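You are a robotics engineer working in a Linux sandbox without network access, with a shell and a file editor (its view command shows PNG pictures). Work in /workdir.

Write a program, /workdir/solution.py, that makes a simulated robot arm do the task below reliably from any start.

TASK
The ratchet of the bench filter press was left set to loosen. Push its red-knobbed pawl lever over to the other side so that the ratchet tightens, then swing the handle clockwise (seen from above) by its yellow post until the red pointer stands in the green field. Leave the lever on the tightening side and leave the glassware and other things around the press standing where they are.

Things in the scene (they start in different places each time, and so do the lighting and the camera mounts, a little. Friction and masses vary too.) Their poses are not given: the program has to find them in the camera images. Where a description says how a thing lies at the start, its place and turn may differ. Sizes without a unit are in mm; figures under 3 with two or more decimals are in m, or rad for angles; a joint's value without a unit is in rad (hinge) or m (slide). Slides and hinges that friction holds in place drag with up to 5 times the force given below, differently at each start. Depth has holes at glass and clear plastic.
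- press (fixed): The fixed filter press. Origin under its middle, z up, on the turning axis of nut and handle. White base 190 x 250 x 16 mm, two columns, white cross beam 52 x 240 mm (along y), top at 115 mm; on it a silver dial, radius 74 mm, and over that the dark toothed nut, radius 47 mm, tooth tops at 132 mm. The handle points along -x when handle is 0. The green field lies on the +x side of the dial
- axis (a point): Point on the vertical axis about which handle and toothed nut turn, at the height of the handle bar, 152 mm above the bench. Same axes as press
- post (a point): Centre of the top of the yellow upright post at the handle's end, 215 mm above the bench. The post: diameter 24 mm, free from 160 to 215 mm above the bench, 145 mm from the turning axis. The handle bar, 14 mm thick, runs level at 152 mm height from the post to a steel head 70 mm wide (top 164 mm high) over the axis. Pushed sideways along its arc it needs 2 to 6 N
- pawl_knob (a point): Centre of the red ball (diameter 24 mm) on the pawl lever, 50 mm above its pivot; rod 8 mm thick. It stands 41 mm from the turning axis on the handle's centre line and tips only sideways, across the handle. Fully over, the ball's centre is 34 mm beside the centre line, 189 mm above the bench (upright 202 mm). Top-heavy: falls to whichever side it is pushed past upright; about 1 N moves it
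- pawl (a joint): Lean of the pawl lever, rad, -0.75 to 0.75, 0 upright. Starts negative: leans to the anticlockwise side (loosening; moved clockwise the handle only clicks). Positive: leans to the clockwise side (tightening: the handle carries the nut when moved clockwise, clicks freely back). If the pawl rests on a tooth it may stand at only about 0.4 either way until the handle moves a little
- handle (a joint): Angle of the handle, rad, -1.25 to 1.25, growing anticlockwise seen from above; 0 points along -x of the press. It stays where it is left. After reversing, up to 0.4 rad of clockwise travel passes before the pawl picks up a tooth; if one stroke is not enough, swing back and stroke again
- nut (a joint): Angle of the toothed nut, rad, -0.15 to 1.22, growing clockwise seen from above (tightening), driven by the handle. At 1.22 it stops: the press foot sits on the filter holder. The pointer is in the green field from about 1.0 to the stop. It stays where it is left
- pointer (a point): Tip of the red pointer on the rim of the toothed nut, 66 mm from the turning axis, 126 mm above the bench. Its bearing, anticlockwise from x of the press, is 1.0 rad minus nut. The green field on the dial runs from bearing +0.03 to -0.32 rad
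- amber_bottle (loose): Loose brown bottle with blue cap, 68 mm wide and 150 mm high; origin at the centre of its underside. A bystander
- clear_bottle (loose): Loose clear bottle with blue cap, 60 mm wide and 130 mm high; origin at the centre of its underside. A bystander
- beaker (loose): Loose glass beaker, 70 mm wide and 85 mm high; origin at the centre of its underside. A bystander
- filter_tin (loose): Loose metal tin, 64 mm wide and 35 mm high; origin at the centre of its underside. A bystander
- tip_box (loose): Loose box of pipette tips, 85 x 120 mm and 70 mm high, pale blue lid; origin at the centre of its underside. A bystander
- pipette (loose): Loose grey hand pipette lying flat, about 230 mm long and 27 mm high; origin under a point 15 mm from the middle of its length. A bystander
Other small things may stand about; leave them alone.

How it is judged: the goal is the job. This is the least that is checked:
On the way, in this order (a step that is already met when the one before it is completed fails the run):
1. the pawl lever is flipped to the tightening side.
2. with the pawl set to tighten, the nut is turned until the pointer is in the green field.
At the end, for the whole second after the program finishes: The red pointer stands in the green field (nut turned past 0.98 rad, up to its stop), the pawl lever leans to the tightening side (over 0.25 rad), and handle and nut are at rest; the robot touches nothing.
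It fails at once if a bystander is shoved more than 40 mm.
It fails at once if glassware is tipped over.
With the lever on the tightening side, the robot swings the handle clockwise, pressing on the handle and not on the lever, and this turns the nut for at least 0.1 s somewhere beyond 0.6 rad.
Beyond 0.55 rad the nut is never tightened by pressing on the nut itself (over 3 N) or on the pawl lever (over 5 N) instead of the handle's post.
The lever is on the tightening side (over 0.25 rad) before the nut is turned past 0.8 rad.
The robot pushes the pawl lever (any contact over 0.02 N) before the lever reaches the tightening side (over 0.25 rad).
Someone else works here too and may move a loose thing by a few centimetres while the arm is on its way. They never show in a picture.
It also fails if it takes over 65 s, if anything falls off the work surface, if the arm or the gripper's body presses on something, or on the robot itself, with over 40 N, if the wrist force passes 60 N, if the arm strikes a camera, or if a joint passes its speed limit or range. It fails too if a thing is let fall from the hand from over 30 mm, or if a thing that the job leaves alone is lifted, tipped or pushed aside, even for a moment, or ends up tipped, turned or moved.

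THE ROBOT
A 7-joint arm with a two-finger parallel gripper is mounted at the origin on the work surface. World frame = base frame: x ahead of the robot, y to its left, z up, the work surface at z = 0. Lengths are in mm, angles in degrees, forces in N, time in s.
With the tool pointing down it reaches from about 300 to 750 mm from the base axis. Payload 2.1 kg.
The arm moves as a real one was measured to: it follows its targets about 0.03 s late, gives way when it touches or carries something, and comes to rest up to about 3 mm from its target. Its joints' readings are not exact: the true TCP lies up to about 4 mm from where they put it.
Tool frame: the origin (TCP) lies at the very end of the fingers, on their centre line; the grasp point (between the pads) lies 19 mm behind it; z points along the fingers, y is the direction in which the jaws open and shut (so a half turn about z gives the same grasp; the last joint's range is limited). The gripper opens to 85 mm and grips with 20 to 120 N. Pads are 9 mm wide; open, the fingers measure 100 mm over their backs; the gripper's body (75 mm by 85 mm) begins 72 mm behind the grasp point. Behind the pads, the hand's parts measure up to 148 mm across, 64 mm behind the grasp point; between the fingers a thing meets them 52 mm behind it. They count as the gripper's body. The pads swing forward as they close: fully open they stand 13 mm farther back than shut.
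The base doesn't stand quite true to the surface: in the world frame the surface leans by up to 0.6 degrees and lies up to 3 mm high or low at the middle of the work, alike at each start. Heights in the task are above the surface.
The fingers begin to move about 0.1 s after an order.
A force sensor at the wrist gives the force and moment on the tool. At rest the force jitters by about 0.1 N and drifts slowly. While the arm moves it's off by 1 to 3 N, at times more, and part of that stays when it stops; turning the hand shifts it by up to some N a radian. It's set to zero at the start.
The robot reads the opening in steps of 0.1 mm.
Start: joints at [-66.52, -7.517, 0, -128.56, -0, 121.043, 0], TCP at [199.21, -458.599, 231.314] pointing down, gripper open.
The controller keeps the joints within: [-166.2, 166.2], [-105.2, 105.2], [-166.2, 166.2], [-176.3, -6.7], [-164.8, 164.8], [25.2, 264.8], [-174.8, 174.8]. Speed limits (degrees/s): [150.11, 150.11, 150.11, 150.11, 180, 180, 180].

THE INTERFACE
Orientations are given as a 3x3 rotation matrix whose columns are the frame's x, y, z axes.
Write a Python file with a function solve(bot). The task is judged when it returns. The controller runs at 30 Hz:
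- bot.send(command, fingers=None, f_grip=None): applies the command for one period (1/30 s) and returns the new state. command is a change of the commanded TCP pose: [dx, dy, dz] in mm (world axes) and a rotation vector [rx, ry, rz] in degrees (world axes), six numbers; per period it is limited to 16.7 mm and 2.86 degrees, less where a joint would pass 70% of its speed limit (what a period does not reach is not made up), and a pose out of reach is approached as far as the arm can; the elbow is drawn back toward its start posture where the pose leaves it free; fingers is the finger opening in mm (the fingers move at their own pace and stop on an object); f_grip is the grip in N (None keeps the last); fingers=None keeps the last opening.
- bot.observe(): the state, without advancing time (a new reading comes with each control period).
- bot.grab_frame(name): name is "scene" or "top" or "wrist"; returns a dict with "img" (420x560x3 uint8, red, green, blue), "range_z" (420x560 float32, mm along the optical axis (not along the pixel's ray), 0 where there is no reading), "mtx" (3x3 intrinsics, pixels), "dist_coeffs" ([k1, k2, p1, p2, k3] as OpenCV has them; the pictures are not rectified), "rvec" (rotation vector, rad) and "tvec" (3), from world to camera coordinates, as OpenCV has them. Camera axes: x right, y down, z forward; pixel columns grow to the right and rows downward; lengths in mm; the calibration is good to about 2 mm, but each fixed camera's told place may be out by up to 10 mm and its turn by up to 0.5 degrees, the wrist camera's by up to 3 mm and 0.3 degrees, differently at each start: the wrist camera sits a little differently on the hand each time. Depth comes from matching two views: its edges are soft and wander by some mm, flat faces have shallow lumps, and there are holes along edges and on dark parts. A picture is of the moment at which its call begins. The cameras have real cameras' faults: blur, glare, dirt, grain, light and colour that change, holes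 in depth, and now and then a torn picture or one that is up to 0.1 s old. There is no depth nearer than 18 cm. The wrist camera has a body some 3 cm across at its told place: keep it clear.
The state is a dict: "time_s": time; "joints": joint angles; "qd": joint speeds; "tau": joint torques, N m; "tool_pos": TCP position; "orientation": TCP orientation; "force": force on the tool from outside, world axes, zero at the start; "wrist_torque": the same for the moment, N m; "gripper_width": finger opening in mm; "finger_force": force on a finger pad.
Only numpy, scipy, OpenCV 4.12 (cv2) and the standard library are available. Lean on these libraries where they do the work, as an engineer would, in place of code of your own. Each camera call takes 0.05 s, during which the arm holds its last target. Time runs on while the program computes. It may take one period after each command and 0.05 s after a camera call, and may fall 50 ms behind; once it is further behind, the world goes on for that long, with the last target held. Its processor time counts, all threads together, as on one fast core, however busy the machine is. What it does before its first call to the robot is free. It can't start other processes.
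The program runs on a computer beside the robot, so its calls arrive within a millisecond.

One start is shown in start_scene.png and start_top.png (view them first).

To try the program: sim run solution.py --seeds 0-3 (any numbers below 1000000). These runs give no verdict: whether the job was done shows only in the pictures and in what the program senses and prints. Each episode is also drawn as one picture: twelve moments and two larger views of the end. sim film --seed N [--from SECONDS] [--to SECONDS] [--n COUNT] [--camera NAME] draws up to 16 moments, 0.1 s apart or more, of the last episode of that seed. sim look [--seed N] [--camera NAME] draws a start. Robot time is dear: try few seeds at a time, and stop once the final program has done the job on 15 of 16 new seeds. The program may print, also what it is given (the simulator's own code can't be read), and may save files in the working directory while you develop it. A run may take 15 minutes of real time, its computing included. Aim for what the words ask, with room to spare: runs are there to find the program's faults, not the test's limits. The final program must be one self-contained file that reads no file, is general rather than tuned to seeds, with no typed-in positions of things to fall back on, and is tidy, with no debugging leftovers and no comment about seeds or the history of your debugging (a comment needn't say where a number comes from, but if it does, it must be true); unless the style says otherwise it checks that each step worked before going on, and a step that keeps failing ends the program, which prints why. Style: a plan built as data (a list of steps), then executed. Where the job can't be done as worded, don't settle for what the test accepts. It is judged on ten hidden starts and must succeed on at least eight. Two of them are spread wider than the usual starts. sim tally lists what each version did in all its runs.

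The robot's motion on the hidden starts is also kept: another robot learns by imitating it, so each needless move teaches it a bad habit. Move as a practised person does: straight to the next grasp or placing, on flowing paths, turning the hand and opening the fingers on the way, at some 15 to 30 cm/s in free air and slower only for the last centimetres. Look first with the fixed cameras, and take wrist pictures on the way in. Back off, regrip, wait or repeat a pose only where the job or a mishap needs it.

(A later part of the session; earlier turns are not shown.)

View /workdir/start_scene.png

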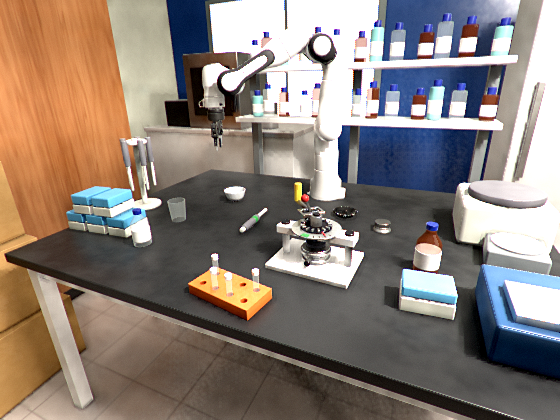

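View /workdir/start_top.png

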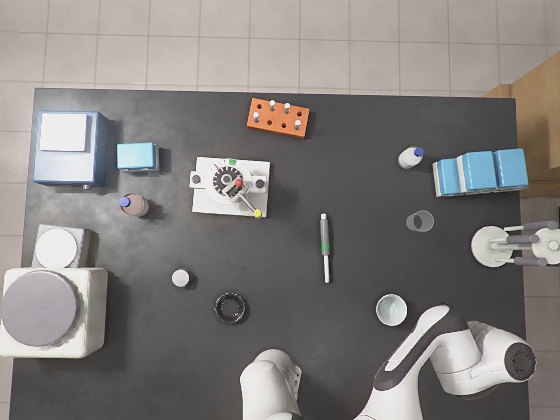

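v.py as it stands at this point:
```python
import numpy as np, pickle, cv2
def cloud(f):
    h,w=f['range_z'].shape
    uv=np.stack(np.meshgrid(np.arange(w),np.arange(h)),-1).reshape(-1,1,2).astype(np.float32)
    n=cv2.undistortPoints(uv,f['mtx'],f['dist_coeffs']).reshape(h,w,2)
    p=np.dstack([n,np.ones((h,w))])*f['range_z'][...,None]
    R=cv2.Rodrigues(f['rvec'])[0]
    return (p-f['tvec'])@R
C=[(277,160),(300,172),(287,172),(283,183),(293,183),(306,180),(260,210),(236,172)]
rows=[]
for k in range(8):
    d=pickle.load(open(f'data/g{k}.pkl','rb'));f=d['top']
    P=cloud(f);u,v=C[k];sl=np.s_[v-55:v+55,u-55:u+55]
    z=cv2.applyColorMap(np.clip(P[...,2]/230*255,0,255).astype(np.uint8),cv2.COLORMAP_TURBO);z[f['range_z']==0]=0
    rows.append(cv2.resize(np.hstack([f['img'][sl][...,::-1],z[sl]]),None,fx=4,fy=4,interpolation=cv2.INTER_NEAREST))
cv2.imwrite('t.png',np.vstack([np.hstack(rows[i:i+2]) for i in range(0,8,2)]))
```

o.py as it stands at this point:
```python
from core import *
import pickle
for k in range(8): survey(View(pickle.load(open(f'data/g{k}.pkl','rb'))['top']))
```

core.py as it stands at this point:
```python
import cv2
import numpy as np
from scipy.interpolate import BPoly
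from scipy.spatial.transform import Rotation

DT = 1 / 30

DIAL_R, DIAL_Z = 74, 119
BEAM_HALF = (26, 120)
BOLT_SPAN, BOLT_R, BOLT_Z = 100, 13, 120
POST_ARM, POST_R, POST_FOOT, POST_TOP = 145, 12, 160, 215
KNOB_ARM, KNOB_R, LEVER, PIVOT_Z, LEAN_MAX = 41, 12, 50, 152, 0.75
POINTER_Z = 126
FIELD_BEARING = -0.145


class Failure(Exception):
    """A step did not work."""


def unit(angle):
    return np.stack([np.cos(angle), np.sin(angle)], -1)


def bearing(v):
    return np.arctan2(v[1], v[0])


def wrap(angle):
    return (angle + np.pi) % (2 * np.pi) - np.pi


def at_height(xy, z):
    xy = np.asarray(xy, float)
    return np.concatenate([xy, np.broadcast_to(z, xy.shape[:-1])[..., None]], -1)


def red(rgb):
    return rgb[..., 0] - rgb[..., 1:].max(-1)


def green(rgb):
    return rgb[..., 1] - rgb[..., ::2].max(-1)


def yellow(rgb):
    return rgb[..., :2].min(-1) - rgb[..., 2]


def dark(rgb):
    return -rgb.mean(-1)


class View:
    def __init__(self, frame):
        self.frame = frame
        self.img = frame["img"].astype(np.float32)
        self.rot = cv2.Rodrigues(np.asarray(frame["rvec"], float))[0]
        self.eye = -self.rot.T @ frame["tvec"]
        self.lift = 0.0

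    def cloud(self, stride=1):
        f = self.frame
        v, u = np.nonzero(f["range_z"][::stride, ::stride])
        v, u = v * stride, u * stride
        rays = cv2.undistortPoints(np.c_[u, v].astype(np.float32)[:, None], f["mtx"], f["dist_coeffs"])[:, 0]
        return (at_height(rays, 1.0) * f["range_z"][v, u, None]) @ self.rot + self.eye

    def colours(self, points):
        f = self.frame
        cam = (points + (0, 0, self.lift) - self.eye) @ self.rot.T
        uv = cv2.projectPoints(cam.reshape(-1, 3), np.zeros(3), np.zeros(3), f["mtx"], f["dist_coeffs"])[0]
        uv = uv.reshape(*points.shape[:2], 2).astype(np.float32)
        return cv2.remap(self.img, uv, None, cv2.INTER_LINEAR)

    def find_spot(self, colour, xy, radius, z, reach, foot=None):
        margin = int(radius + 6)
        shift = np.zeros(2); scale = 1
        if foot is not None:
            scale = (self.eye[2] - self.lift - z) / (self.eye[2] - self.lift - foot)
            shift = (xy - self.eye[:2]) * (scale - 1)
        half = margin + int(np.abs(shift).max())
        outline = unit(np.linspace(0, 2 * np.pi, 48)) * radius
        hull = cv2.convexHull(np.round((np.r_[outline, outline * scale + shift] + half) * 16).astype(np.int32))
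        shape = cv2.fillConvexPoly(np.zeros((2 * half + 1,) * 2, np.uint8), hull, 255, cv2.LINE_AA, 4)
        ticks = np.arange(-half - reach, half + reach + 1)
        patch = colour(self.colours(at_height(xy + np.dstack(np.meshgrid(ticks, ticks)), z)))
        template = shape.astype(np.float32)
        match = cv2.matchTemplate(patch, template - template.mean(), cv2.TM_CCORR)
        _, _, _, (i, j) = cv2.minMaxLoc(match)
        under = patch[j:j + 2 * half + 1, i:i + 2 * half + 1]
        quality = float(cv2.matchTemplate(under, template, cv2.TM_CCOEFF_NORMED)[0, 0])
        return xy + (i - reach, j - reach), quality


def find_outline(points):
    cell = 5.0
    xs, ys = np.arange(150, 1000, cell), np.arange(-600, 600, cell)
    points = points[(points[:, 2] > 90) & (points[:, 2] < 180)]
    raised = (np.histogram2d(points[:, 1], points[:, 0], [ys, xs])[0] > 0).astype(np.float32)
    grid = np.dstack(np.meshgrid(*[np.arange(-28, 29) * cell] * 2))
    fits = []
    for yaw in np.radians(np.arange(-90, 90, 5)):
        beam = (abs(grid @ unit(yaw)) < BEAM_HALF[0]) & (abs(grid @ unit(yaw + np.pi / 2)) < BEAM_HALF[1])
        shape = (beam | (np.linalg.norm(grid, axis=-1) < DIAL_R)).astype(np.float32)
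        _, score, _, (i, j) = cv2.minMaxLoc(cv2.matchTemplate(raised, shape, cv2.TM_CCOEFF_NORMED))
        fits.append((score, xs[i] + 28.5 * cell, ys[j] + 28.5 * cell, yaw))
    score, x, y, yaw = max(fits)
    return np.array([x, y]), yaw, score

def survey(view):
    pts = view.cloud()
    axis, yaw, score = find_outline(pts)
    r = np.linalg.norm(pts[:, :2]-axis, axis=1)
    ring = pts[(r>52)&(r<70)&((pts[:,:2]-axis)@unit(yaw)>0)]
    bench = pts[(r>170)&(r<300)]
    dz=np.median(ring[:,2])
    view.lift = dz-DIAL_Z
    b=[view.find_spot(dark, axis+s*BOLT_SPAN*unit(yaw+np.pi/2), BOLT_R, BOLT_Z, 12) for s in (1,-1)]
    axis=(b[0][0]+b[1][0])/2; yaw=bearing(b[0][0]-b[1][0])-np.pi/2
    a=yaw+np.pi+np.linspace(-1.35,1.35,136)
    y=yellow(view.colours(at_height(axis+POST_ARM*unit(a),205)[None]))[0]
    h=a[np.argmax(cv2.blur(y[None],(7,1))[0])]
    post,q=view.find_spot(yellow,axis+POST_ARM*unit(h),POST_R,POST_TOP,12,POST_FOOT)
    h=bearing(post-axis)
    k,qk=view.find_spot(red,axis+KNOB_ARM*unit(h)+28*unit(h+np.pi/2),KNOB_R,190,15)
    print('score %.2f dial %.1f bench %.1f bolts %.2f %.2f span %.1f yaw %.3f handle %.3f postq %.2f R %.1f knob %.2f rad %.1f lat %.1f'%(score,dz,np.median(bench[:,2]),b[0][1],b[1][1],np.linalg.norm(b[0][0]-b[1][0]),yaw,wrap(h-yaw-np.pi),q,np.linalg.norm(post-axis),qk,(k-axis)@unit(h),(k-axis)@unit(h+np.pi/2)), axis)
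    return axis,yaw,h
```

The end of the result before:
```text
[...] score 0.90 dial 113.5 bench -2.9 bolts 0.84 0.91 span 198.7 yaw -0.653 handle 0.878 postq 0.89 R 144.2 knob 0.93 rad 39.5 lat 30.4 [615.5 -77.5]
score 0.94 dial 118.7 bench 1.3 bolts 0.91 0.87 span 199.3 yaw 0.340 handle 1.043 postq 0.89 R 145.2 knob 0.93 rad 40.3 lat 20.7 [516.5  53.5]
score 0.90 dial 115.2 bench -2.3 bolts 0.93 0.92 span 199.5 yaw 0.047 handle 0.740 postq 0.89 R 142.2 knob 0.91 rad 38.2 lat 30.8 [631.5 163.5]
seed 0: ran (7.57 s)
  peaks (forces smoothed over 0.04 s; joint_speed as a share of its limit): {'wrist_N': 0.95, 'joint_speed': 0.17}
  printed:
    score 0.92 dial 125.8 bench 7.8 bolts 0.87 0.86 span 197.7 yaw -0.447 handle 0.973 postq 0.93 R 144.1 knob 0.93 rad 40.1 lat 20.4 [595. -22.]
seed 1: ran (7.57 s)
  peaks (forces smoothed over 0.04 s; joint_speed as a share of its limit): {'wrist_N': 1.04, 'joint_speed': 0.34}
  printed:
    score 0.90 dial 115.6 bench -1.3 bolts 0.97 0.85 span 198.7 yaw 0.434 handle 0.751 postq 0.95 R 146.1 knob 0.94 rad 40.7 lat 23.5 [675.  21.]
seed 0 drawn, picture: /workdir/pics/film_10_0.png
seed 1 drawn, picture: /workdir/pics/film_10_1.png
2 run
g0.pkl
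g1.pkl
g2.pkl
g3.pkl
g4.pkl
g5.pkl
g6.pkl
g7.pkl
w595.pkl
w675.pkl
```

```bash
cd /workdir; cat > v.py <<'E'
from core import *
import pickle
np.set_printoptions(precision=2,suppress=True,linewidth=200)
rows=[]
for n in (595,675):
    d=pickle.load(open(f'data/w{n}.pkl','rb'))
    rows.append(np.hstack([d['fr'][i][0]['img'][...,::-1] for i in (0,3,6)]))
    rows.append(np.hstack([cv2.applyColorMap(np.clip(d['fr'][i][0]['range_z']/500*255,0,255).astype(np.uint8),cv2.COLORMAP_TURBO) for i in (0,3,6)]))
    L=d['log']
    for l in L[::8]: print(l[0].round(2),l[1:4],l[4:7]-l[1:4],np.degrees(l[8]-l[7]).round(2),l[9:12],np.degrees(l[12:14]),l[14])
cv2.imwrite('t.png',np.vstack(rows))
E
python3 v.py
```

View /workdir/t.png

```text
0.08 [ 199.08 -457.91  230.64] [-0.17 -0.1  -0.07] -0.03 [-0.16 -0.28  0.14] [-0.03  0.07] 85.43199999999999
0.35 [ 208.04 -449.81  234.56] [-1.26 -4.03 -1.7 ] -0.32 [-0.25  1.1   0.45] [-0.05 -0.07] 56.99399999999999
0.62 [ 230.3  -429.7   244.07] [-2.69 -4.66 -1.48] -0.42 [-1.53  0.1  -0.54] [-0.17 -0.14] 16.992
0.88 [ 264.62 -398.7   258.18] [-3.11 -5.44 -1.83] -0.5 [-1.81 -1.03 -0.7 ] [-0.15 -0.17] 0.0
1.15 [ 309.14 -358.47  275.53] [-4.05 -5.39 -2.72] -0.57 [-0.37 -0.1  -0.17] [-0.08 -0.27] 0.0
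1.42 [ 360.86 -311.75  294.3 ] [-4.55 -5.35 -2.5 ] -0.63 [-1.84 -0.45 -1.65] [-0.   -0.32] 0.0
1.68 [ 415.53 -262.35  312.26] [-5.29 -4.46 -1.86] -0.66 [-2.02 -0.41 -0.42] [ 0.11 -0.38] 0.0
1.95 [ 468.27 -214.71  327.14] [-4.33 -3.09 -1.66] -0.71 [ 0.07 -0.6  -0.53] [ 0.32 -0.09] 0.0
2.22 [ 514.34 -173.09  337.06] [-3.66 -2.6  -1.44] -0.72 [-3.23 -1.66  0.61] [ 0.3  -0.05] 0.0
2.48 [ 550.2  -140.69  341.03] [-2.67 -1.9  -0.81] -0.7 [-2.76 -1.2  -0.02] [ 0.25 -0.  ] 0.0
2.75 [ 574.31 -118.91  339.29] [-1.43 -1.09 -0.29] -0.64 [-1.77 -0.16 -1.04] [0.19 0.02] 0.0
3.02 [ 587.5  -106.99  333.48] [-1.09 -0.41  0.25] -0.56 [-3.   -3.03  1.12] [0.02 0.04] 0.0
3.28 [ 592.65 -102.33  326.33] [-0.5  -0.21  0.72] -0.44 [-2.37 -1.9  -0.05] [-0.05  0.07] 0.0
3.55 [ 593.67 -101.42  321.07] [-0.1  -0.79  0.7 ] -0.26 [-2.22 -2.28 -0.31] [-0.06 -0.03] 0.0
3.87 [ 593.69 -101.39  314.  ] [-0.2  -1.37  4.13] -0.13 [-2.12 -1.83  0.86] [-0.1  -0.18] 0.0
4.18 [ 593.69 -101.39  298.  ] [ 0.15 -1.49  1.1 ] -0.13 [-2.47 -2.32  0.2 ] [-0.1  -0.19] 0.0
4.5 [ 593.69 -101.39  282.  ] [-0.03 -1.36 -0.44] -0.12 [-2.26 -1.78 -0.67] [-0.13 -0.18] 0.0
4.77 [ 593.69 -101.39  266.  ] [-0.5  -1.29  2.16] -0.11 [-3.37 -2.84  0.09] [-0.15 -0.17] 0.0
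5.08 [ 593.69 -101.39  250.  ] [-0.63 -1.31  2.78] -0.12 [-2.59 -2.01 -0.51] [-0.14 -0.17] 0.0
5.4 [ 593.69 -101.39  234.  ] [-0.61 -1.37  3.29] -0.12 [-3.27 -1.2  -0.44] [-0.13 -0.17] 0.0
5.72 [ 593.69 -101.39  228.  ] [ 0.54 -1.6  -0.61] -0.12 [-2.38 -2.04  0.15] [-0.   -0.19] 0.0
5.98 [ 593.69 -101.39  228.  ] [ 0.63 -1.48 -0.52] -0.12 [-2.71 -1.86  0.  ] [ 0.01 -0.19] 0.0
0.08 [ 199.13 -457.87  230.63] [-0.22 -0.11 -0.08] -0.04 [-0.14  0.16 -0.09] [-0.03  0.07] 85.43199999999999
0.35 [ 211.01 -448.44  234.55] [-1.87 -4.3  -1.72] -0.39 [-0.84 -0.5   0.37] [-0.07 -0.07] 56.99399999999999
0.62 [ 240.54 -425.01  244.06] [-3.5  -5.05 -1.42] -0.54 [-1.55  0.7  -0.55] [-0.16 -0.16] 16.992
0.88 [ 286.06 -388.9   258.17] [-4.53 -5.37 -2.47] -0.66 [-0.93 -0.08 -0.17] [-0.12 -0.24] 0.0
1.15 [ 345.12 -342.04  275.53] [-5.56 -5.68 -2.45] -0.77 [-1.63 -1.01 -2.11] [-0.03 -0.32] 0.0
1.42 [ 413.71 -287.62  294.3 ] [-6.94 -4.9  -1.97] -0.84 [ 1.55  0.41 -0.12] [ 0.13 -0.42] 0.0
1.68 [ 486.24 -230.08  312.26] [-6.63 -3.82 -2.22] -0.92 [-0.35  1.22  0.23] [ 0.39 -0.15] 0.0
1.95 [ 556.19 -174.58  327.14] [-6.38 -3.33 -2.42] -0.96 [ 2.37  2.68 -0.91] [ 0.43 -0.07] 0.0
2.22 [ 617.29 -126.1   337.06] [-5.54 -2.61 -2.1 ] -0.96 [ 1.86  2.26 -1.41] [ 0.41 -0.  ] 0.0
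2.48 [664.86 -88.36 341.03] [-4.05 -1.97 -1.75] -0.93 [ 1.3   2.61 -0.72] [0.33 0.04] 0.0
2.75 [696.85 -62.99 339.29] [-2.29 -0.92 -1.03] -0.84 [-0.01  2.06  1.71] [0.23 0.1 ] 0.0
3.02 [714.34 -49.11 333.48] [-0.62 -0.4  -0.35] -0.72 [-0.12  2.51 -0.4 ] [0.14 0.1 ] 0.0
3.28 [721.18 -43.68 326.33] [ 0.14 -1.18  0.15] -0.53 [-0.04  2.95 -0.32] [ 0.06 -0.13] 0.0
3.55 [722.52 -42.61 321.07] [ 0.5  -1.3   0.73] -0.31 [-0.63  2.88 -0.16] [-0.  -0.1] 0.0
3.87 [722.56 -42.59 314.  ] [ 0.92 -1.19  3.61] -0.13 [-1.01  2.71  0.67] [-0.01 -0.07] 0.0
4.18 [722.56 -42.59 298.  ] [ 1.44 -1.26  0.41] -0.13 [-0.54  2.47  0.39] [-0.02 -0.09] 0.0
4.5 [722.56 -42.59 282.  ] [ 1.44 -1.23 -1.35] -0.12 [-0.34  3.03  0.15] [-0.06 -0.1 ] 0.0
4.77 [722.56 -42.59 266.  ] [ 0.82 -1.29  1.46] -0.12 [-0.28  2.5   0.03] [-0.08 -0.09] 0.0
5.08 [722.56 -42.59 250.  ] [ 0.78 -1.37  2.  ] -0.13 [-1.1   3.18  0.22] [-0.07 -0.09] 0.0
5.4 [722.56 -42.59 234.  ] [ 0.62 -1.41  2.36] -0.13 [-0.9   1.93 -0.28] [-0.08 -0.09] 0.0
5.72 [722.56 -42.59 228.  ] [ 0.78 -1.4  -0.68] -0.13 [-0.87  2.64 -0.13] [ 0.05 -0.11] 0.0
5.98 [722.56 -42.59 228.  ] [ 0.74 -1.33 -0.55] -0.13 [-0.93  2.45  0.15] [ 0.04 -0.12] 0.0
```

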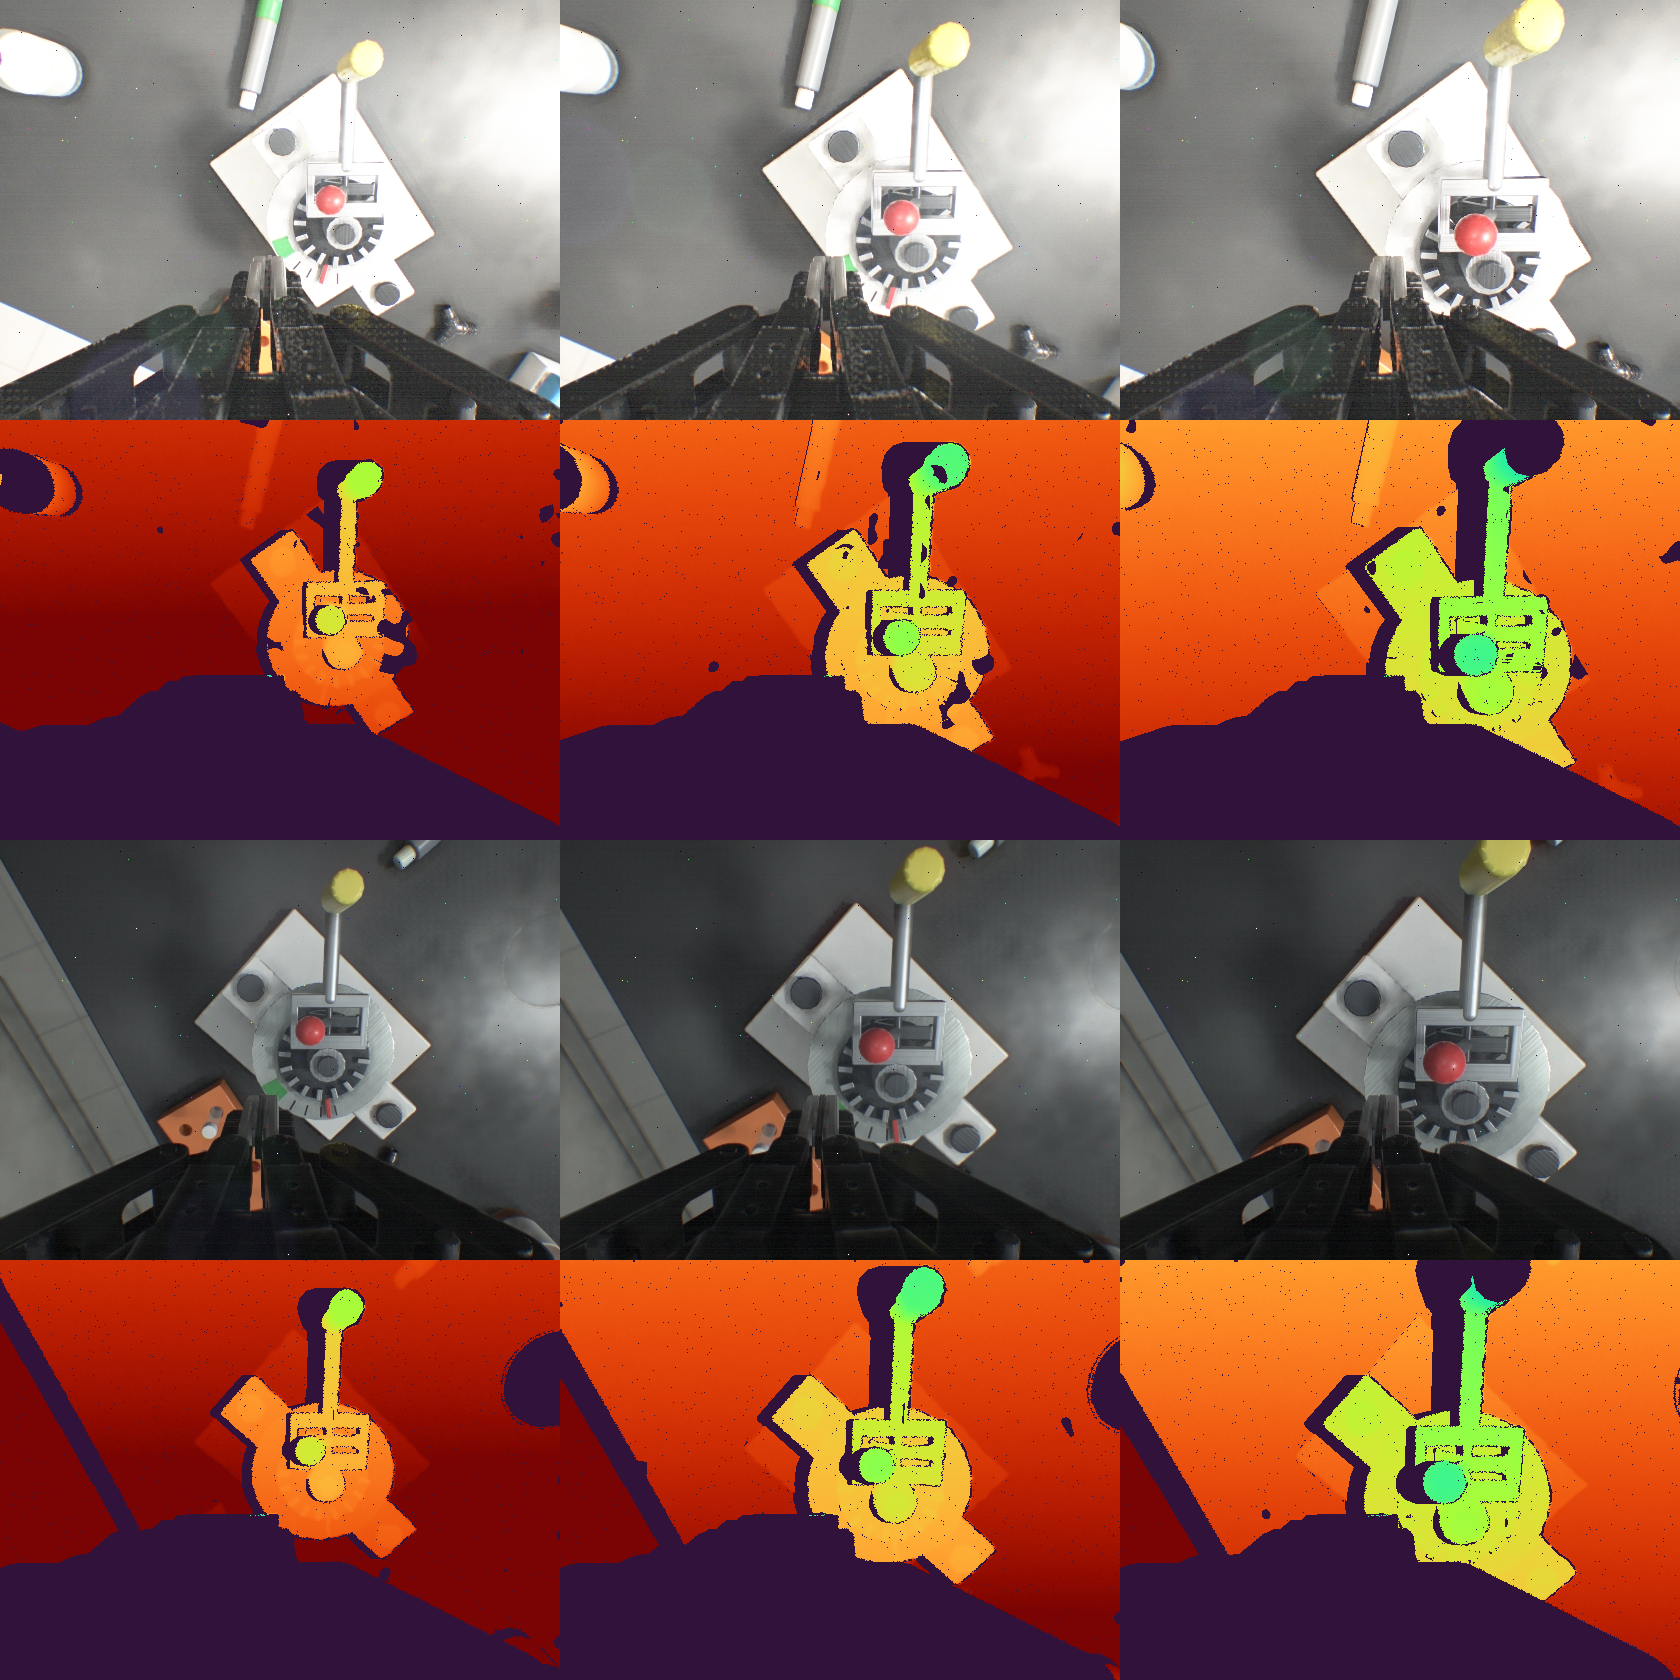

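```bash
cd /workdir; cat > o.py <<'E'
from core import *
import pickle,time
np.set_printoptions(precision=1,suppress=True,linewidth=200)
for n in (595,675):
    d=pickle.load(open(f'data/w{n}.pkl','rb'))
    axis,yaw,h=d['geo']; print(axis,yaw,h)
    for f,s in d['fr']:
        t=time.time()
        v=View(f); pts=v.cloud(4)
        r=np.linalg.norm(pts[:,:2]-axis,axis=1)
        z=pts[(r<130)&(pts[:,2]>95)&(pts[:,2]<135),2]
        v.lift=np.median(z)-DIAL_Z
        bench=np.median(pts[(r>170)&(r<300),2])
        b,qb=v.find_spot(dark,axis-100*unit(yaw+np.pi/2),BOLT_R,BOLT_Z,25)
        b2,qb2=v.find_spot(dark,axis+100*unit(yaw+np.pi/2),BOLT_R,BOLT_Z,25)
        p,qp=v.find_spot(yellow,axis+145*unit(h),POST_R,POST_TOP,25,POST_FOOT)
        k,qk=v.find_spot(red,axis+41*unit(h)+25*unit(h+np.pi/2),KNOB_R,196,30)
        t=time.time()-t
        a=b+100*unit(yaw+np.pi/2);H=bearing(p-a)
        zb=np.median(pts[np.linalg.norm(pts[:,:2]-b,axis=1)<9,2]);zp=np.median(pts[(np.linalg.norm(pts[:,:2]-p,axis=1)<9)&(pts[:,2]>180),2])
        print('z %.0f lift %.1f bench %.1f zb %.1f zp %.1f'%(s['tool_pos'][2],v.lift,bench,zb,zp),b,b2,p,k,'q %.2f %.2f %.2f %.2f'%(qb,qb2,qp,qk),a,(b+b2)/2,'R %.1f k %.1f %.1f t %.3f'%(np.linalg.norm(p-a),(k-a)@unit(H),(k-a)@unit(H+np.pi/2),t), s['orientation'].T@(v.eye-s['tool_pos']))
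E
python3 o.py 2>&1 | grep -v -i -e warn -e return
```

```text
  ret = ret.dtype.type(ret / rcount)
[595. -22.] -0.4473289457883707 -2.615458183030193
z 320 lift 0.1 bench -0.5 zb 123.4 zp 215.1 [ 549.7 -117.2] [634.3  62.2] [467.6 -98.8] [567.1 -63.2] q 0.96 0.82 0.86 0.92 [593. -27.] [592.  -27.5] R 144.5 k 40.5 18.5 t 0.024 [ -69.    -4.4 -171. ]
z 301 lift 0.0 bench -0.4 zb 123.7 zp 215.1 [ 549.7 -117.2] [634.3  62.2] [467.6 -98.8] [567.1 -62.2] q 0.96 0.81 0.88 0.93 [593. -27.] [592.  -27.5] R 144.5 k 40.0 17.7 t 0.014 [ -69.1   -4.4 -173.5]
z 283 lift 0.1 bench -0.3 zb 123.5 zp 215.1 [ 549.7 -117.2] [632.3  62.2] [467.6 -98.8] [567.1 -62.2] q 0.95 0.47 0.89 0.93 [593. -27.] [591.  -27.5] R 144.5 k 40.0 17.7 t 0.013 [ -69.2   -4.5 -174. ]
z 265 lift 0.2 bench -0.2 zb 123.9 zp 215.2 [ 549.7 -117.2] [633.3  62.2] [467.6 -98.8] [567.1 -62.2] q 0.96 0.31 0.89 0.93 [593. -27.] [591.5 -27.5] R 144.5 k 40.0 17.7 t 0.016 [ -69.2   -4.5 -174.2]
z 247 lift 0.3 bench -0.0 zb 124.0 zp 215.0 [ 549.7 -117.2] [634.3  62.2] [467.6 -98.8] [567.1 -62.2] q 0.95 0.34 0.89 0.93 [593. -27.] [592.  -27.5] R 144.5 k 40.0 17.7 t 0.014 [ -69.2   -4.5 -174.2]
z 229 lift 0.3 bench 0.2 zb 123.5 zp nan [ 549.7 -117.2] [633.3  62.2] [466.6 -97.8] [567.1 -61.2] q 0.95 0.38 0.89 0.94 [593. -27.] [591.5 -27.5] R 144.9 k 39.3 17.2 t 0.014 [ -69.2   -4.5 -174.2]
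z 227 lift 0.1 bench 0.2 zb 123.5 zp nan [ 549.7 -117.2] [633.3  62.2] [466.6 -97.8] [567.1 -61.2] q 0.94 0.38 0.87 0.94 [593. -27.] [591.5 -27.5] R 144.9 k 39.3 17.2 t 0.013 [ -69.    -4.3 -171. ]
[675.  21.] 0.43389769300078296 -1.9568629753486069
z 319 lift 0.4 bench 0.6 zb 123.6 zp 215.7 [729.  -87.7] [648.   89.7] [ 630.4 -129.3] [690.7 -42.4] q 0.76 0.75 0.81 0.92 [687.   3.] [688.5   1. ] R 143.9 k 40.3 21.3 t 0.014 [ -69.    -4.4 -171. ]
z 300 lift 0.6 bench 0.6 zb 123.5 zp 215.6 [729.  -87.7] [648.   89.7] [ 630.4 -129.3] [690.7 -42.4] q 0.77 0.75 0.81 0.92 [687.   3.] [688.5   1. ] R 143.9 k 40.3 21.3 t 0.015 [ -69.1   -4.4 -173.5]
z 282 lift 0.5 bench 0.6 zb 123.6 zp 215.5 [729.  -87.7] [647.   89.7] [ 630.4 -129.3] [689.7 -42.4] q 0.77 0.73 0.82 0.93 [687.   3.] [688.   1.] R 143.9 k 40.7 20.4 t 0.012 [ -69.2   -4.6 -174.2]
z 264 lift 0.5 bench 0.6 zb 123.4 zp 215.5 [729.  -87.7] [647.   89.7] [ 630.4 -129.3] [689.7 -42.4] q 0.76 0.71 0.81 0.93 [687.   3.] [688.   1.] R 143.9 k 40.7 20.4 t 0.014 [ -69.2   -4.5 -174.3]
z 246 lift 0.5 bench 0.6 zb 123.6 zp 215.5 [729.  -87.7] [648.   88.7] [ 630.4 -128.3] [689.7 -41.4] q 0.77 0.69 0.80 0.93 [687.   3.] [688.5   0.5] R 143.0 k 39.7 20.1 t 0.014 [ -69.1   -4.4 -174. ]
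z 229 lift 0.7 bench 0.6 zb 123.6 zp 197.2 [728.  -87.7] [647.   86.7] [ 629.4 -127.3] [689.7 -41.4] q 0.77 0.49 0.74 0.94 [686.   3.] [687.5  -0.5] R 142.1 k 39.2 21.1 t 0.015 [ -69.1   -4.3 -173.8]
z 227 lift 0.7 bench 0.7 zb 123.8 zp 191.6 [728.  -87.7] [647.   86.7] [ 628.4 -127.3] [689.7 -41.4] q 0.77 0.44 0.72 0.92 [686.   3.] [687.5  -0.5] R 142.5 k 39.1 21.4 t 0.014 [ -69.1   -4.4 -171. ]
```

```bash
cd /workdir; cat > solution.py <<'E'
"""Reverse the ratchet of the filter press and tighten it into the green field.

The top camera finds the press and the wrist camera refines that on the way in.
The shut fingers tip the pawl lever over, slide out along the handle, take the
post and swing it clockwise while the top camera reads the pointer.

Lengths are in mm and angles in rad. Bearings grow anticlockwise seen from above.
"""
from collections import namedtuple
from dataclasses import dataclass

import cv2
import numpy as np
from scipy.interpolate import BPoly
from scipy.ndimage import gaussian_filter1d, white_tophat
from scipy.spatial.transform import Rotation

# The press
DIAL_R, DIAL_Z = 74, 119
BEAM_HALF_WIDTH, BEAM_HALF_LENGTH = 26, 120
BOLT_ARM, BOLT_R, BOLT_Z = 100, 13, 123     # the dark heads at the ends of the beam
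POST_ARM, POST_R, POST_FOOT, POST_TOP = 145, 12, 160, 215
KNOB_ARM, KNOB_R, KNOB_Z, KNOB_THROW = 41, 12, 195, 34
POINTER_Z, POINTER_ZERO = 126, 1.0          # pointer bearing = POINTER_ZERO - nut
NUT_MIN, NUT_STOP = -0.15, 1.22
LOST_MOTION = 0.4

# The job
NUT_GOAL, NUT_ENOUGH = 1.12, 1.04
HANDLE_REACH = 1.17         # the handle is kept this close to its middle position
KNOB_PUSHED, KNOB_OVER = 13, 14             # clockwise of the handle's centre line
LOOK_Z, WORK_Z, CLEAR_Z = 285, 182, 260     # fingertip heights
FINGER_THICKNESS = 7.5
OPENING, GRIP_FORCE = 50, 40

# The motion
DT = 1 / 30
FAST, STEADY, SLOW = 280, 150, 70           # mm/s
ACCEL = 600                                 # mm/s^2
TURN_RATE = np.radians(75)
BUMP_FORCE, SWING_FORCE = 20, 38


class Failure(Exception):
    """A step did not work."""


def require(condition, problem):
    if not condition:
        raise Failure(problem)


# ---------------------------------------------------------------- geometry

def unit(angle):
    return np.stack([np.cos(angle), np.sin(angle)], -1)


def bearing(vector):
    return np.arctan2(vector[1], vector[0])


def wrap(angle):
    return (angle + np.pi) % (2 * np.pi) - np.pi


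def at_height(xy, z):
    return np.concatenate([xy, np.full(xy.shape[:-1] + (1,), z)], -1)


@dataclass
class Press:
    """Where the press stands and how its handle is turned."""
    axis: np.ndarray
    yaw: float
    handle: float = 0.0

    @property
    def heading(self):
        """World bearing of the handle."""
        return self.yaw + np.pi + self.handle

    def point(self, out, side=0.0):
        """The point `out` along the handle and `side` clockwise of its centre line."""
        return self.axis + out * unit(self.heading) + side * unit(self.heading - np.pi / 2)

    def side_of(self, xy):
        return (xy[:2] - self.axis) @ unit(self.heading - np.pi / 2)

    def handle_at(self, xy):
        """The handle angle that points the handle at xy."""
        return wrap(bearing(xy[:2] - self.axis) - self.yaw - np.pi)

    def bolt(self, sign):
        return self.axis + sign * BOLT_ARM * unit(self.yaw + np.pi / 2)


# ------------------------------------------------------------------ vision

def red(rgb):
    return rgb[..., 0] - rgb[..., 1:].max(-1)


def yellow(rgb):
    return rgb[..., :2].min(-1) - rgb[..., 2]


def dark(rgb):
    return -rgb.mean(-1)


class View:
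    """One camera frame, looked up by world position.

    `lift` is how much too high the frame's calibration puts the press.
    """

    def __init__(self, frame, lift=0.0):
        self.frame, self.lift = frame, lift
        self.image = frame["img"].astype(np.float32)
        self.rotation = Rotation.from_rotvec(frame["rvec"]).as_matrix()
        self.eye = -self.rotation.T @ frame["tvec"]

    def cloud(self, stride=1):
        f = self.frame
        rows, cols = stride * np.array(np.nonzero(f["range_z"][::stride, ::stride]))
        require(len(rows) > 100, "the picture has no depth")
        pixels = np.c_[cols, rows].astype(np.float32)[:, None]
        rays = cv2.undistortPoints(pixels, f["mtx"], f["dist_coeffs"])[:, 0]
        return (at_height(rays, 1.0) * f["range_z"][rows, cols, None]) @ self.rotation + self.eye

    def level(self, cloud, axis):
        """Set `lift` from the height at which dial and beam appear."""
        distance = np.linalg.norm(cloud[:, :2] - axis, axis=1)
        deck = cloud[(distance > 50) & (distance < 110) & (abs(cloud[:, 2] - DIAL_Z) < 25), 2]
        require(len(deck) > 30, "no depth on the dial")
        self.lift = np.median(deck) - DIAL_Z

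    def colours(self, xy, z):
        """The colours seen at a 2D array of points on the plane of height z."""
        f = self.frame
        points = at_height(xy, z + self.lift).reshape(-1, 3)
        pixels = cv2.projectPoints(points, f["rvec"], f["tvec"], f["mtx"], f["dist_coeffs"])[0]
        return cv2.remap(self.image, pixels.reshape(xy.shape).astype(np.float32), None, cv2.INTER_LINEAR)

    def find(self, name, colour, near, reach, radius, top, foot=None):
        """Centre of a coloured disc (with `foot`: an upright cylinder) within `reach` of `near`."""
        above = self.eye[2] - self.lift - top
        shrink = 1.0 if foot is None else above / (above + top - foot)
        slant = (near - self.eye[:2]) * (shrink - 1)
        half = int(radius + 6 + abs(slant).max())
        rim = radius * unit(np.linspace(0, 2 * np.pi, 48))
        outline = np.round(16 * (np.r_[rim, shrink * rim + slant] + half)).astype(np.int32)
        size = 2 * half + 1
        shape = np.zeros((size, size), np.uint8)
        shape = cv2.fillConvexPoly(shape, cv2.convexHull(outline), 255, cv2.LINE_AA, 4).astype(np.float32)

        ticks = np.arange(-half - reach, half + reach + 1)
        patch = colour(self.colours(near + np.dstack(np.meshgrid(ticks, ticks)), top))
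        i, j = cv2.minMaxLoc(cv2.matchTemplate(patch, shape, cv2.TM_CCOEFF))[3]
        likeness = cv2.matchTemplate(patch[j:j + size, i:i + size], shape, cv2.TM_CCOEFF_NORMED).item()
        require(likeness > 0.55, f"the {name} is not to be seen")
        return near + (i - reach, j - reach)

    def find_bolt(self, near):
        return self.find("beam's bolt", dark, near, 12, BOLT_R, BOLT_Z)

    def find_post(self, near):
        return self.find("yellow post", yellow, near, 15, POST_R, POST_TOP, POST_FOOT)

    def find_knob(self, near, reach):
        return self.find("red knob", red, near, reach, KNOB_R, KNOB_Z)


def match_outline(cloud):
    """Rough pose of the press, from the outline of its dial and beam."""
    cell, half = 5.0, 28
    xs, ys = np.arange(150, 1000, cell), np.arange(-600, 600, cell)
    raised = cloud[(cloud[:, 2] > 90) & (cloud[:, 2] < 180)]
    filled = (np.histogram2d(raised[:, 1], raised[:, 0], [ys, xs])[0] > 0).astype(np.float32)
    ticks = cell * np.arange(-half, half + 1)
    grid = np.dstack(np.meshgrid(ticks, ticks))
    dial = np.linalg.norm(grid, axis=-1) < DIAL_R
    fits = []
    for yaw in np.radians(np.arange(-90, 90, 5)):
        beam = (abs(grid @ unit(yaw)) < BEAM_HALF_WIDTH) & (abs(grid @ unit(yaw + np.pi / 2)) < BEAM_HALF_LENGTH)
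        match = cv2.matchTemplate(filled, (dial | beam).astype(np.float32), cv2.TM_CCOEFF_NORMED)
        _, likeness, _, (i, j) = cv2.minMaxLoc(match)
        fits.append((likeness, xs[i], ys[j], yaw))
    likeness, x, y, yaw = max(fits)
    require(likeness > 0.65, "nothing on the bench has the outline of the press")
    return Press(np.array([x, y]) + (half + 0.5) * cell, yaw)


def locate_press(view):
    """Pose of press and handle in a view from the top camera."""
    cloud = view.cloud()
    rough = match_outline(cloud)
    view.level(cloud, rough.axis)
    left, right = (view.find_bolt(rough.bolt(sign)) for sign in (1, -1))
    require(abs(np.linalg.norm(left - right) - 2 * BOLT_ARM) < 7, "the bolts do not fit the beam")
    press = Press((left + right) / 2, bearing(left - right) - np.pi / 2)

    arc = press.axis - POST_ARM * unit(press.yaw + np.linspace(-1.35, 1.35, 136))
    post = view.find_post(arc[np.argmax(gaussian_filter1d(yellow(view.colours(arc[None], POST_TOP))[0], 3))])
    require(abs(np.linalg.norm(post - press.axis) - POST_ARM) < 8, "the post does not fit the press")
    press.handle = press.handle_at(post)
    return press


def read_nut(view, press, lowest):
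    """Nut angle, from the thin red line of the pointer on the dial."""
    step = 0.01
    angles = np.arange(lowest - 0.2, NUT_STOP + 0.25, step)
    radii = np.arange(45, 64, 1.5)[:, None, None]
    rgb = view.colours(press.axis + radii * unit(press.yaw + POINTER_ZERO - angles), POINTER_Z)
    redness = ((rgb[..., 0] - rgb[..., 1]) / np.percentile(rgb.mean(-1), 80).clip(1)).mean(0)
    ridge = gaussian_filter1d(white_tophat(redness, 25), 2)
    peak = np.argmax(ridge)
    rival = ridge[abs(angles - angles[peak]) > 0.15].max()
    require(ridge[peak] > max(0.06, 1.6 * rival), "the pointer is not to be seen")
    return angles[peak]


# ------------------------------------------------------------------ motion

class Arm:
    """Moves the downward-pointing hand; its speed carries over from move to move."""

    def __init__(self, bot):
        self.bot = bot
        self.state = bot.observe()
        self.target = np.array(self.state["tool_pos"], float)
        self.yaw = bearing(self.state["orientation"][:2, 0])
        self.speed = 0.0
        self.opening = None

    @property
    def position(self):
        return self.state["tool_pos"]

    @property
    def width(self):
        return self.state["gripper_width"]

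    def send(self, target, yaw):
        command = np.r_[target - self.target, 0, 0, np.degrees(yaw - self.yaw)]
        self.state = self.bot.send(command, self.opening, GRIP_FORCE)
        self.target, self.yaw = target, yaw

    def hold(self, seconds, until=lambda: False):
        self.speed = 0.0
        for _ in range(round(seconds / DT)):
            if until():
                break
            self.send(self.target, self.yaw)

    def pace(self, remaining, top_speed, end_speed=0.0):
        """Distance to cover in this period, within the limits of speed and acceleration."""
        change = ACCEL * DT
        braking = np.sqrt(end_speed ** 2 + 2 * ACCEL * remaining + change ** 2 / 4) - change / 2
        self.speed = min(self.speed + change, max(top_speed, self.speed - change), max(braking, end_speed, 10))
        return self.speed * DT

    def glide(self, controls, top_speed, end_speed=0.0, yaw=None):
        """Follow the Bezier curve from here through `controls`, turning to `yaw` on the way."""
        curve = BPoly(np.array([self.target, *controls])[:, None], [0, 1])
        knots = np.linspace(0, 1, 200)
        lengths = np.r_[0, np.cumsum(np.linalg.norm(np.diff(curve(knots), axis=0), axis=1))]
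        total, done = lengths[-1], 0.0
        first_yaw, turn = self.yaw, 0.0 if yaw is None else yaw - self.yaw
        if turn:
            top_speed = min(top_speed, TURN_RATE * total / abs(turn))
        while total - done > max(0.05, end_speed * DT / 2):
            done = min(total, done + self.pace(total - done, top_speed, end_speed))
            self.send(curve(np.interp(done, lengths, knots)), first_yaw + turn * done / total)
            if np.linalg.norm(self.state["force"]) > BUMP_FORCE:
                self.speed = 0.0
                raise Failure("the hand ran into something")
        self.speed = min(self.speed, end_speed)


# ------------------------------------------------------------------- steps

class Job:
    """The steps of the job, and what they have found out so far."""

    def __init__(self, bot):
        self.bot = bot
        self.arm = Arm(bot)
        self.top_press = None   # as the top camera places it
        self.top_lift = 0.0
        self.press = None       # best estimate for the arm
        self.knob_side = -KNOB_THROW
        self.nut = NUT_MIN

    def view(self, camera):
        return View(self.bot.grab_frame(camera), self.top_lift if camera == "top" else 0.0)

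    def look(self, camera, measure, tries=3):
        """Take a measurement, from a fresh picture if one is spoilt."""
        for tries_left in reversed(range(tries)):
            try:
                return measure(self.view(camera))
            except Failure:
                if not tries_left:
                    raise
                self.arm.hold(2 * DT)

    def read_pointer(self, view):
        self.nut = read_nut(view, self.top_press, self.nut)

    def hand_yaw(self):
        """Jaws across the handle, wrist camera on the side of the post."""
        return self.press.yaw + self.press.handle

    def spot(self, out, side, z):
        return at_height(self.press.point(out, side), z)

    def survey(self):
        view = self.view("top")
        self.press = self.top_press = seen = locate_press(view)
        self.top_lift = view.lift
        self.knob_side = seen.side_of(view.find_knob(seen.point(KNOB_ARM), KNOB_THROW + 6))
        self.read_pointer(view)

    def beside_knob(self):
        return self.knob_side - KNOB_R - FINGER_THICKNESS - 12

    def approach(self):
        arm = self.arm
        arm.opening = 0
        end = self.spot(KNOB_ARM + 15, self.beside_knob(), LOOK_Z)
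        midway = at_height((arm.target[:2] + end[:2]) / 2, LOOK_Z + 40)
        arm.glide([midway, end + (0, 0, 70), end + (0, 0, 45), end], FAST, STEADY * 0.7, self.hand_yaw())

    def refine(self):
        view, rough = self.view("wrist"), self.top_press
        view.level(view.cloud(4), rough.axis)
        expected = rough.point(KNOB_ARM, self.knob_side)
        knob = view.find_knob(expected, 36)
        shift = knob - expected
        post = view.find_post(rough.point(POST_ARM) + shift)
        near_bolt = rough.bolt(-1 if rough.handle > 0 else 1)
        axis = rough.axis + view.find_bolt(near_bolt + shift) - near_bolt
        require(abs(np.linalg.norm(post - axis) - POST_ARM) < 6, "post and bolt do not fit the press")
        press = Press(post - POST_ARM * unit(bearing(post - axis)), rough.yaw)
        press.handle = press.handle_at(post)
        self.press, self.knob_side = press, press.side_of(knob)

    def lower(self):
        side = self.beside_knob()
        self.arm.glide([self.arm.target - (0, 0, 25),
                        self.spot(KNOB_ARM, side, LOOK_Z - 40),
                        self.spot(KNOB_ARM, side - 3, WORK_Z + 10),
                        self.spot(KNOB_ARM, side - 3, WORK_Z),
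                        self.spot(KNOB_ARM, side + 6, WORK_Z)], STEADY, SLOW, self.hand_yaw())

    def flip_lever(self):
        """Push the knob past upright; a repeated push goes a little further."""
        side = max(KNOB_PUSHED - KNOB_R - FINGER_THICKNESS, self.press.side_of(self.arm.target) + 4)
        self.arm.glide([self.spot(KNOB_ARM, side, WORK_Z)], SLOW)
        self.look("wrist", self.check_lever)

    def check_lever(self, view):
        side = self.press.side_of(view.find_knob(self.press.point(KNOB_ARM, 15), 25))
        require(side > KNOB_OVER, f"the knob stands only {side:.0f} mm to the tightening side")

    def reach_post(self):
        """Slide out along the handle, opening once clear of the knob, until the post is between the pads."""
        arm = self.arm
        arm.glide([self.spot(KNOB_ARM + 15, self.press.side_of(arm.target), WORK_Z)], STEADY, STEADY * 0.7)
        arm.opening = OPENING
        arm.glide([self.spot(75, self.press.side_of(arm.target), WORK_Z), self.spot(90, 0, WORK_Z),
                   self.spot(POST_ARM - 35, 0, WORK_Z)], STEADY, STEADY * 0.7)
        if arm.width < 2 * POST_R + 10:
            arm.hold(1.0, lambda: arm.width > OPENING - 5)
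            require(arm.width > OPENING - 5, "the fingers do not open")
        arm.glide([self.spot(POST_ARM, 0, WORK_Z)], STEADY)

    def grip_post(self):
        arm = self.arm
        arm.opening = 0
        arm.hold(1.0, lambda: arm.state["finger_force"] > 5 and arm.width < 2 * POST_R + 3)
        require(abs(arm.width - 2 * POST_R) < 5, f"the fingers closed to {arm.width:.0f} mm, not on the post")

    def swing(self, goal, end_speed=0.0):
        """Carry the post to the handle angle `goal`, yielding to radial force. False if it is blocked."""
        arm, press = self.arm, self.press
        goal = np.clip(goal, -HANDLE_REACH, HANDLE_REACH)
        angle = press.handle_at(arm.target)
        radius = np.linalg.norm(arm.target[:2] - press.axis)
        way = np.sign(goal - press.handle)
        while (remaining := way * (goal - press.handle) * POST_ARM - arm.speed * DT) > 0.5:
            force = arm.state["force"]
            if np.linalg.norm(force) > SWING_FORCE:
                arm.speed = 0.0
                return False
            outward = force[:2] @ unit(press.heading)
            radius += np.clip(0.04 * (outward - np.clip(outward, -4, 4)), -0.4, 0.4)
            turn = way * arm.pace(remaining, STEADY, end_speed) / POST_ARM
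            angle += turn
            arm.send(at_height(press.axis - radius * unit(press.yaw + angle), WORK_Z), arm.yaw + turn)
            press.handle = press.handle_at(arm.position)
        arm.speed = min(arm.speed, end_speed)
        return True

    def tighten(self):
        """One stroke. Once the lost motion is taken up, the pointer tells how far there is to go."""
        press, before = self.press, self.nut
        to_go = NUT_GOAL - self.nut
        if press.handle < -HANDLE_REACH + 0.1:
            self.swing(-HANDLE_REACH + to_go + LOST_MOTION + 0.1)
        free = True
        if to_go > LOST_MOTION + 0.35:
            free = self.swing(press.handle - LOST_MOTION - 0.15, STEADY)
            self.look("top", self.read_pointer)
            require(self.nut > before + 0.04, "the handle does not carry the nut")
        if free:
            free = self.swing(press.handle - (NUT_GOAL - self.nut))
        self.look("top", self.read_pointer)
        require(self.nut > NUT_ENOUGH,
                f"the nut stands at {self.nut:.2f} rad" + ("" if free else " and the handle is blocked"))

    def let_go(self):
        arm = self.arm
        arm.opening = OPENING
        arm.hold(1.0, lambda: arm.width > 2 * POST_R + 8)
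        require(arm.width > 2 * POST_R + 8, "the fingers do not open")
        arm.glide([at_height(arm.target[:2], CLEAR_Z)], FAST)

    def confirm(self):
        self.check_lever(self.view("wrist"))
        self.read_pointer(self.view("top"))
        require(self.nut > NUT_ENOUGH - 0.04, f"the nut stands at {self.nut:.2f} rad")


Step = namedtuple("Step", "name action tries")

PLAN = [
    Step("find the press", Job.survey, 5),
    Step("move in above the lever", Job.approach, 1),
    Step("measure knob and post", Job.refine, 5),
    Step("lower the fingers beside the knob", Job.lower, 1),
    Step("push the lever over", Job.flip_lever, 3),
    Step("slide out to the post", Job.reach_post, 1),
    Step("grip the post", Job.grip_post, 1),
    Step("swing the handle clockwise", Job.tighten, 6),
    Step("let go and lift clear", Job.let_go, 1),
    Step("confirm lever and pointer", Job.confirm, 3),
]


def solve(bot):
    job = Job(bot)
    for step in PLAN:
        for _ in range(step.tries):
            try:
                step.action(job)
                break
            except Failure as problem:
                print(f"{step.name}: {problem}")
                job.arm.hold(2 * DT)
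        else:
            print(f"Stopped: could not {step.name}.")
            return
    print(f"Done: lever on the tightening side, nut at {job.nut:.2f} rad.")
E
cat > tail.py <<'E'

_solve=solve
def solve(bot):
    import pickle
    log=[];frames=[];marks=[]
    class B:
        def observe(s): return bot.observe()
        def send(s,c,f=None,g=None):
            st=bot.send(c,f,g); log.append((np.array(c),st)); return st
        def grab_frame(s,n):
            t=bot.observe()['time_s']; f=bot.grab_frame(n); frames.append((t,n,f)); return f
    J=[None]
    def wrapstep(st):
        def act(job):
            J[0]=job; t=bot.observe()['time_s']
            try: st.action(job)
            finally:
                p=job.press
                if p: marks.append((st.name,t,bot.observe()['time_s'],p.axis.copy(),p.yaw,p.handle,job.nut,job.knob_side,job.arm.width))
        return Step(st.name,act,st.tries)
    PLAN[:]=[wrapstep(s) for s in PLAN]
    try: _solve(B())
    finally:
        j=J[0]; b=B(); j.arm.bot=bot; j.arm.hold(0.5)
        for n in ('top','wrist','scene'): b.grab_frame(n)
        tp=j.top_press
        name='r%d_%d'%tuple(tp.axis) if tp else 'rX'
        pickle.dump(dict(log=log,frames=frames,marks=marks,top=tp and (tp.axis,tp.yaw,tp.handle),lift=j.top_lift),open(f'data/{name}.pkl','wb'))
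        print(name)
        for m in marks:
            F=[np.linalg.norm(s['force']) for c,s in log if m[1]<s['time_s']<=m[2]] or [0]
            if VERBOSE or m[0][:4] in('find','meas','swin','push'): print('%-22s %.2f-%.2f ax %s yaw %.2f h %.2f nut %.2f knob %.0f w %.1f Fmax %.1f'%(m[0][:22],m[1],m[2],m[3].round(0),*m[4:],max(F)))
E
cat > mk.sh <<'E'
(cat solution.py; echo "VERBOSE=${1:-0}"; cat tail.py) > dev.py
E
sh mk.sh 1; sim run dev.py --seeds 0-1
```

```text
seed 0: ran (9.57 s)
  peaks (forces smoothed over 0.04 s; joint_speed as a share of its limit): {'wrist_N': 7.78, 'joint_speed': 0.49}
  printed:
    Done: lever on the tightening side, nut at 1.13 rad.
    r594_-22
    find the press         0.00-0.05 ax [594. -22.] yaw -0.44 h 0.97 nut 0.27 knob -19 w 85.4 Fmax 0.0
    move in above the leve 0.05-2.35 ax [594. -22.] yaw -0.44 h 0.97 nut 0.27 knob -19 w 0.0 Fmax 5.0
    measure knob and post  2.35-2.40 ax [592. -27.] yaw -0.44 h 0.96 nut 0.27 knob -18 w 0.0 Fmax 0.0
    lower the fingers besi 2.40-3.17 ax [592. -27.] yaw -0.44 h 0.96 nut 0.27 knob -18 w 0.0 Fmax 5.8
    push the lever over    3.17-3.78 ax [592. -27.] yaw -0.44 h 0.96 nut 0.27 knob -18 w 0.0 Fmax 6.7
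    slide out to the post  3.78-4.75 ax [592. -27.] yaw -0.44 h 0.96 nut 0.27 knob -18 w 50.0 Fmax 5.8
    grip the post          4.75-5.05 ax [592. -27.] yaw -0.44 h 0.96 nut 0.27 knob -18 w 22.5 Fmax 11.9
    swing the handle clock 5.05-6.62 ax [592. -27.] yaw -0.44 h -0.33 nut 1.12 knob -18 w 22.5 Fmax 9.4
    let go and lift clear  6.62-7.52 ax [592. -27.] yaw -0.44 h -0.33 nut 1.12 knob -18 w 50.0 Fmax 7.2
    confirm lever and poin 7.52-7.62 ax [592. -27.] yaw -0.44 h -0.33 nut 1.13 knob -18 w 50.0 Fmax 0.0
seed 1: ran (10.55 s)
  peaks (forces smoothed over 0.04 s; joint_speed as a share of its limit): {'wrist_N': 8.27, 'joint_speed': 0.48}
  printed:
    swing the handle clockwise: the handle does not carry the nut
    Done: lever on the tightening side, nut at 1.15 rad.
    r674_21
    find the press         0.00-0.05 ax [674.  21.] yaw 0.43 h 0.75 nut 0.15 knob -23 w 85.4 Fmax 0.0
    move in above the leve 0.05-2.82 ax [674.  21.] yaw 0.43 h 0.75 nut 0.15 knob -23 w 0.0 Fmax 5.7
    measure knob and post  2.82-2.87 ax [686.   4.] yaw 0.43 h 0.75 nut 0.15 knob -22 w 0.0 Fmax 0.0
    lower the fingers besi 2.87-3.63 ax [686.   4.] yaw 0.43 h 0.75 nut 0.15 knob -22 w 0.0 Fmax 4.1
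    push the lever over    3.63-4.32 ax [686.   4.] yaw 0.43 h 0.75 nut 0.15 knob -22 w -0.0 Fmax 9.9
    slide out to the post  4.32-5.28 ax [686.   4.] yaw 0.43 h 0.75 nut 0.15 knob -22 w 50.0 Fmax 4.1
    grip the post          5.28-5.58 ax [686.   4.] yaw 0.43 h 0.75 nut 0.15 knob -22 w 22.4 Fmax 10.5
    swing the handle clock 5.58-6.30 ax [686.   4.] yaw 0.43 h 0.22 nut 0.15 knob -22 w 22.4 Fmax 9.2
    swing the handle clock 6.37-7.60 ax [686.   4.] yaw 0.43 h -0.73 nut 1.15 knob -22 w 22.4 Fmax 7.5
    let go and lift clear  7.60-8.50 ax [686.   4.] yaw 0.43 h -0.73 nut 1.15 knob -22 w 50.0 Fmax 5.5
    confirm lever and poin 8.50-8.60 ax [686.   4.] yaw 0.43 h -0.73 nut 1.15 knob -22 w 50.0 Fmax 0.0
seed 0 drawn, picture: /workdir/pics/film_12_0.png
seed 1 drawn, picture: /workdir/pics/film_12_1.png
2 run
```

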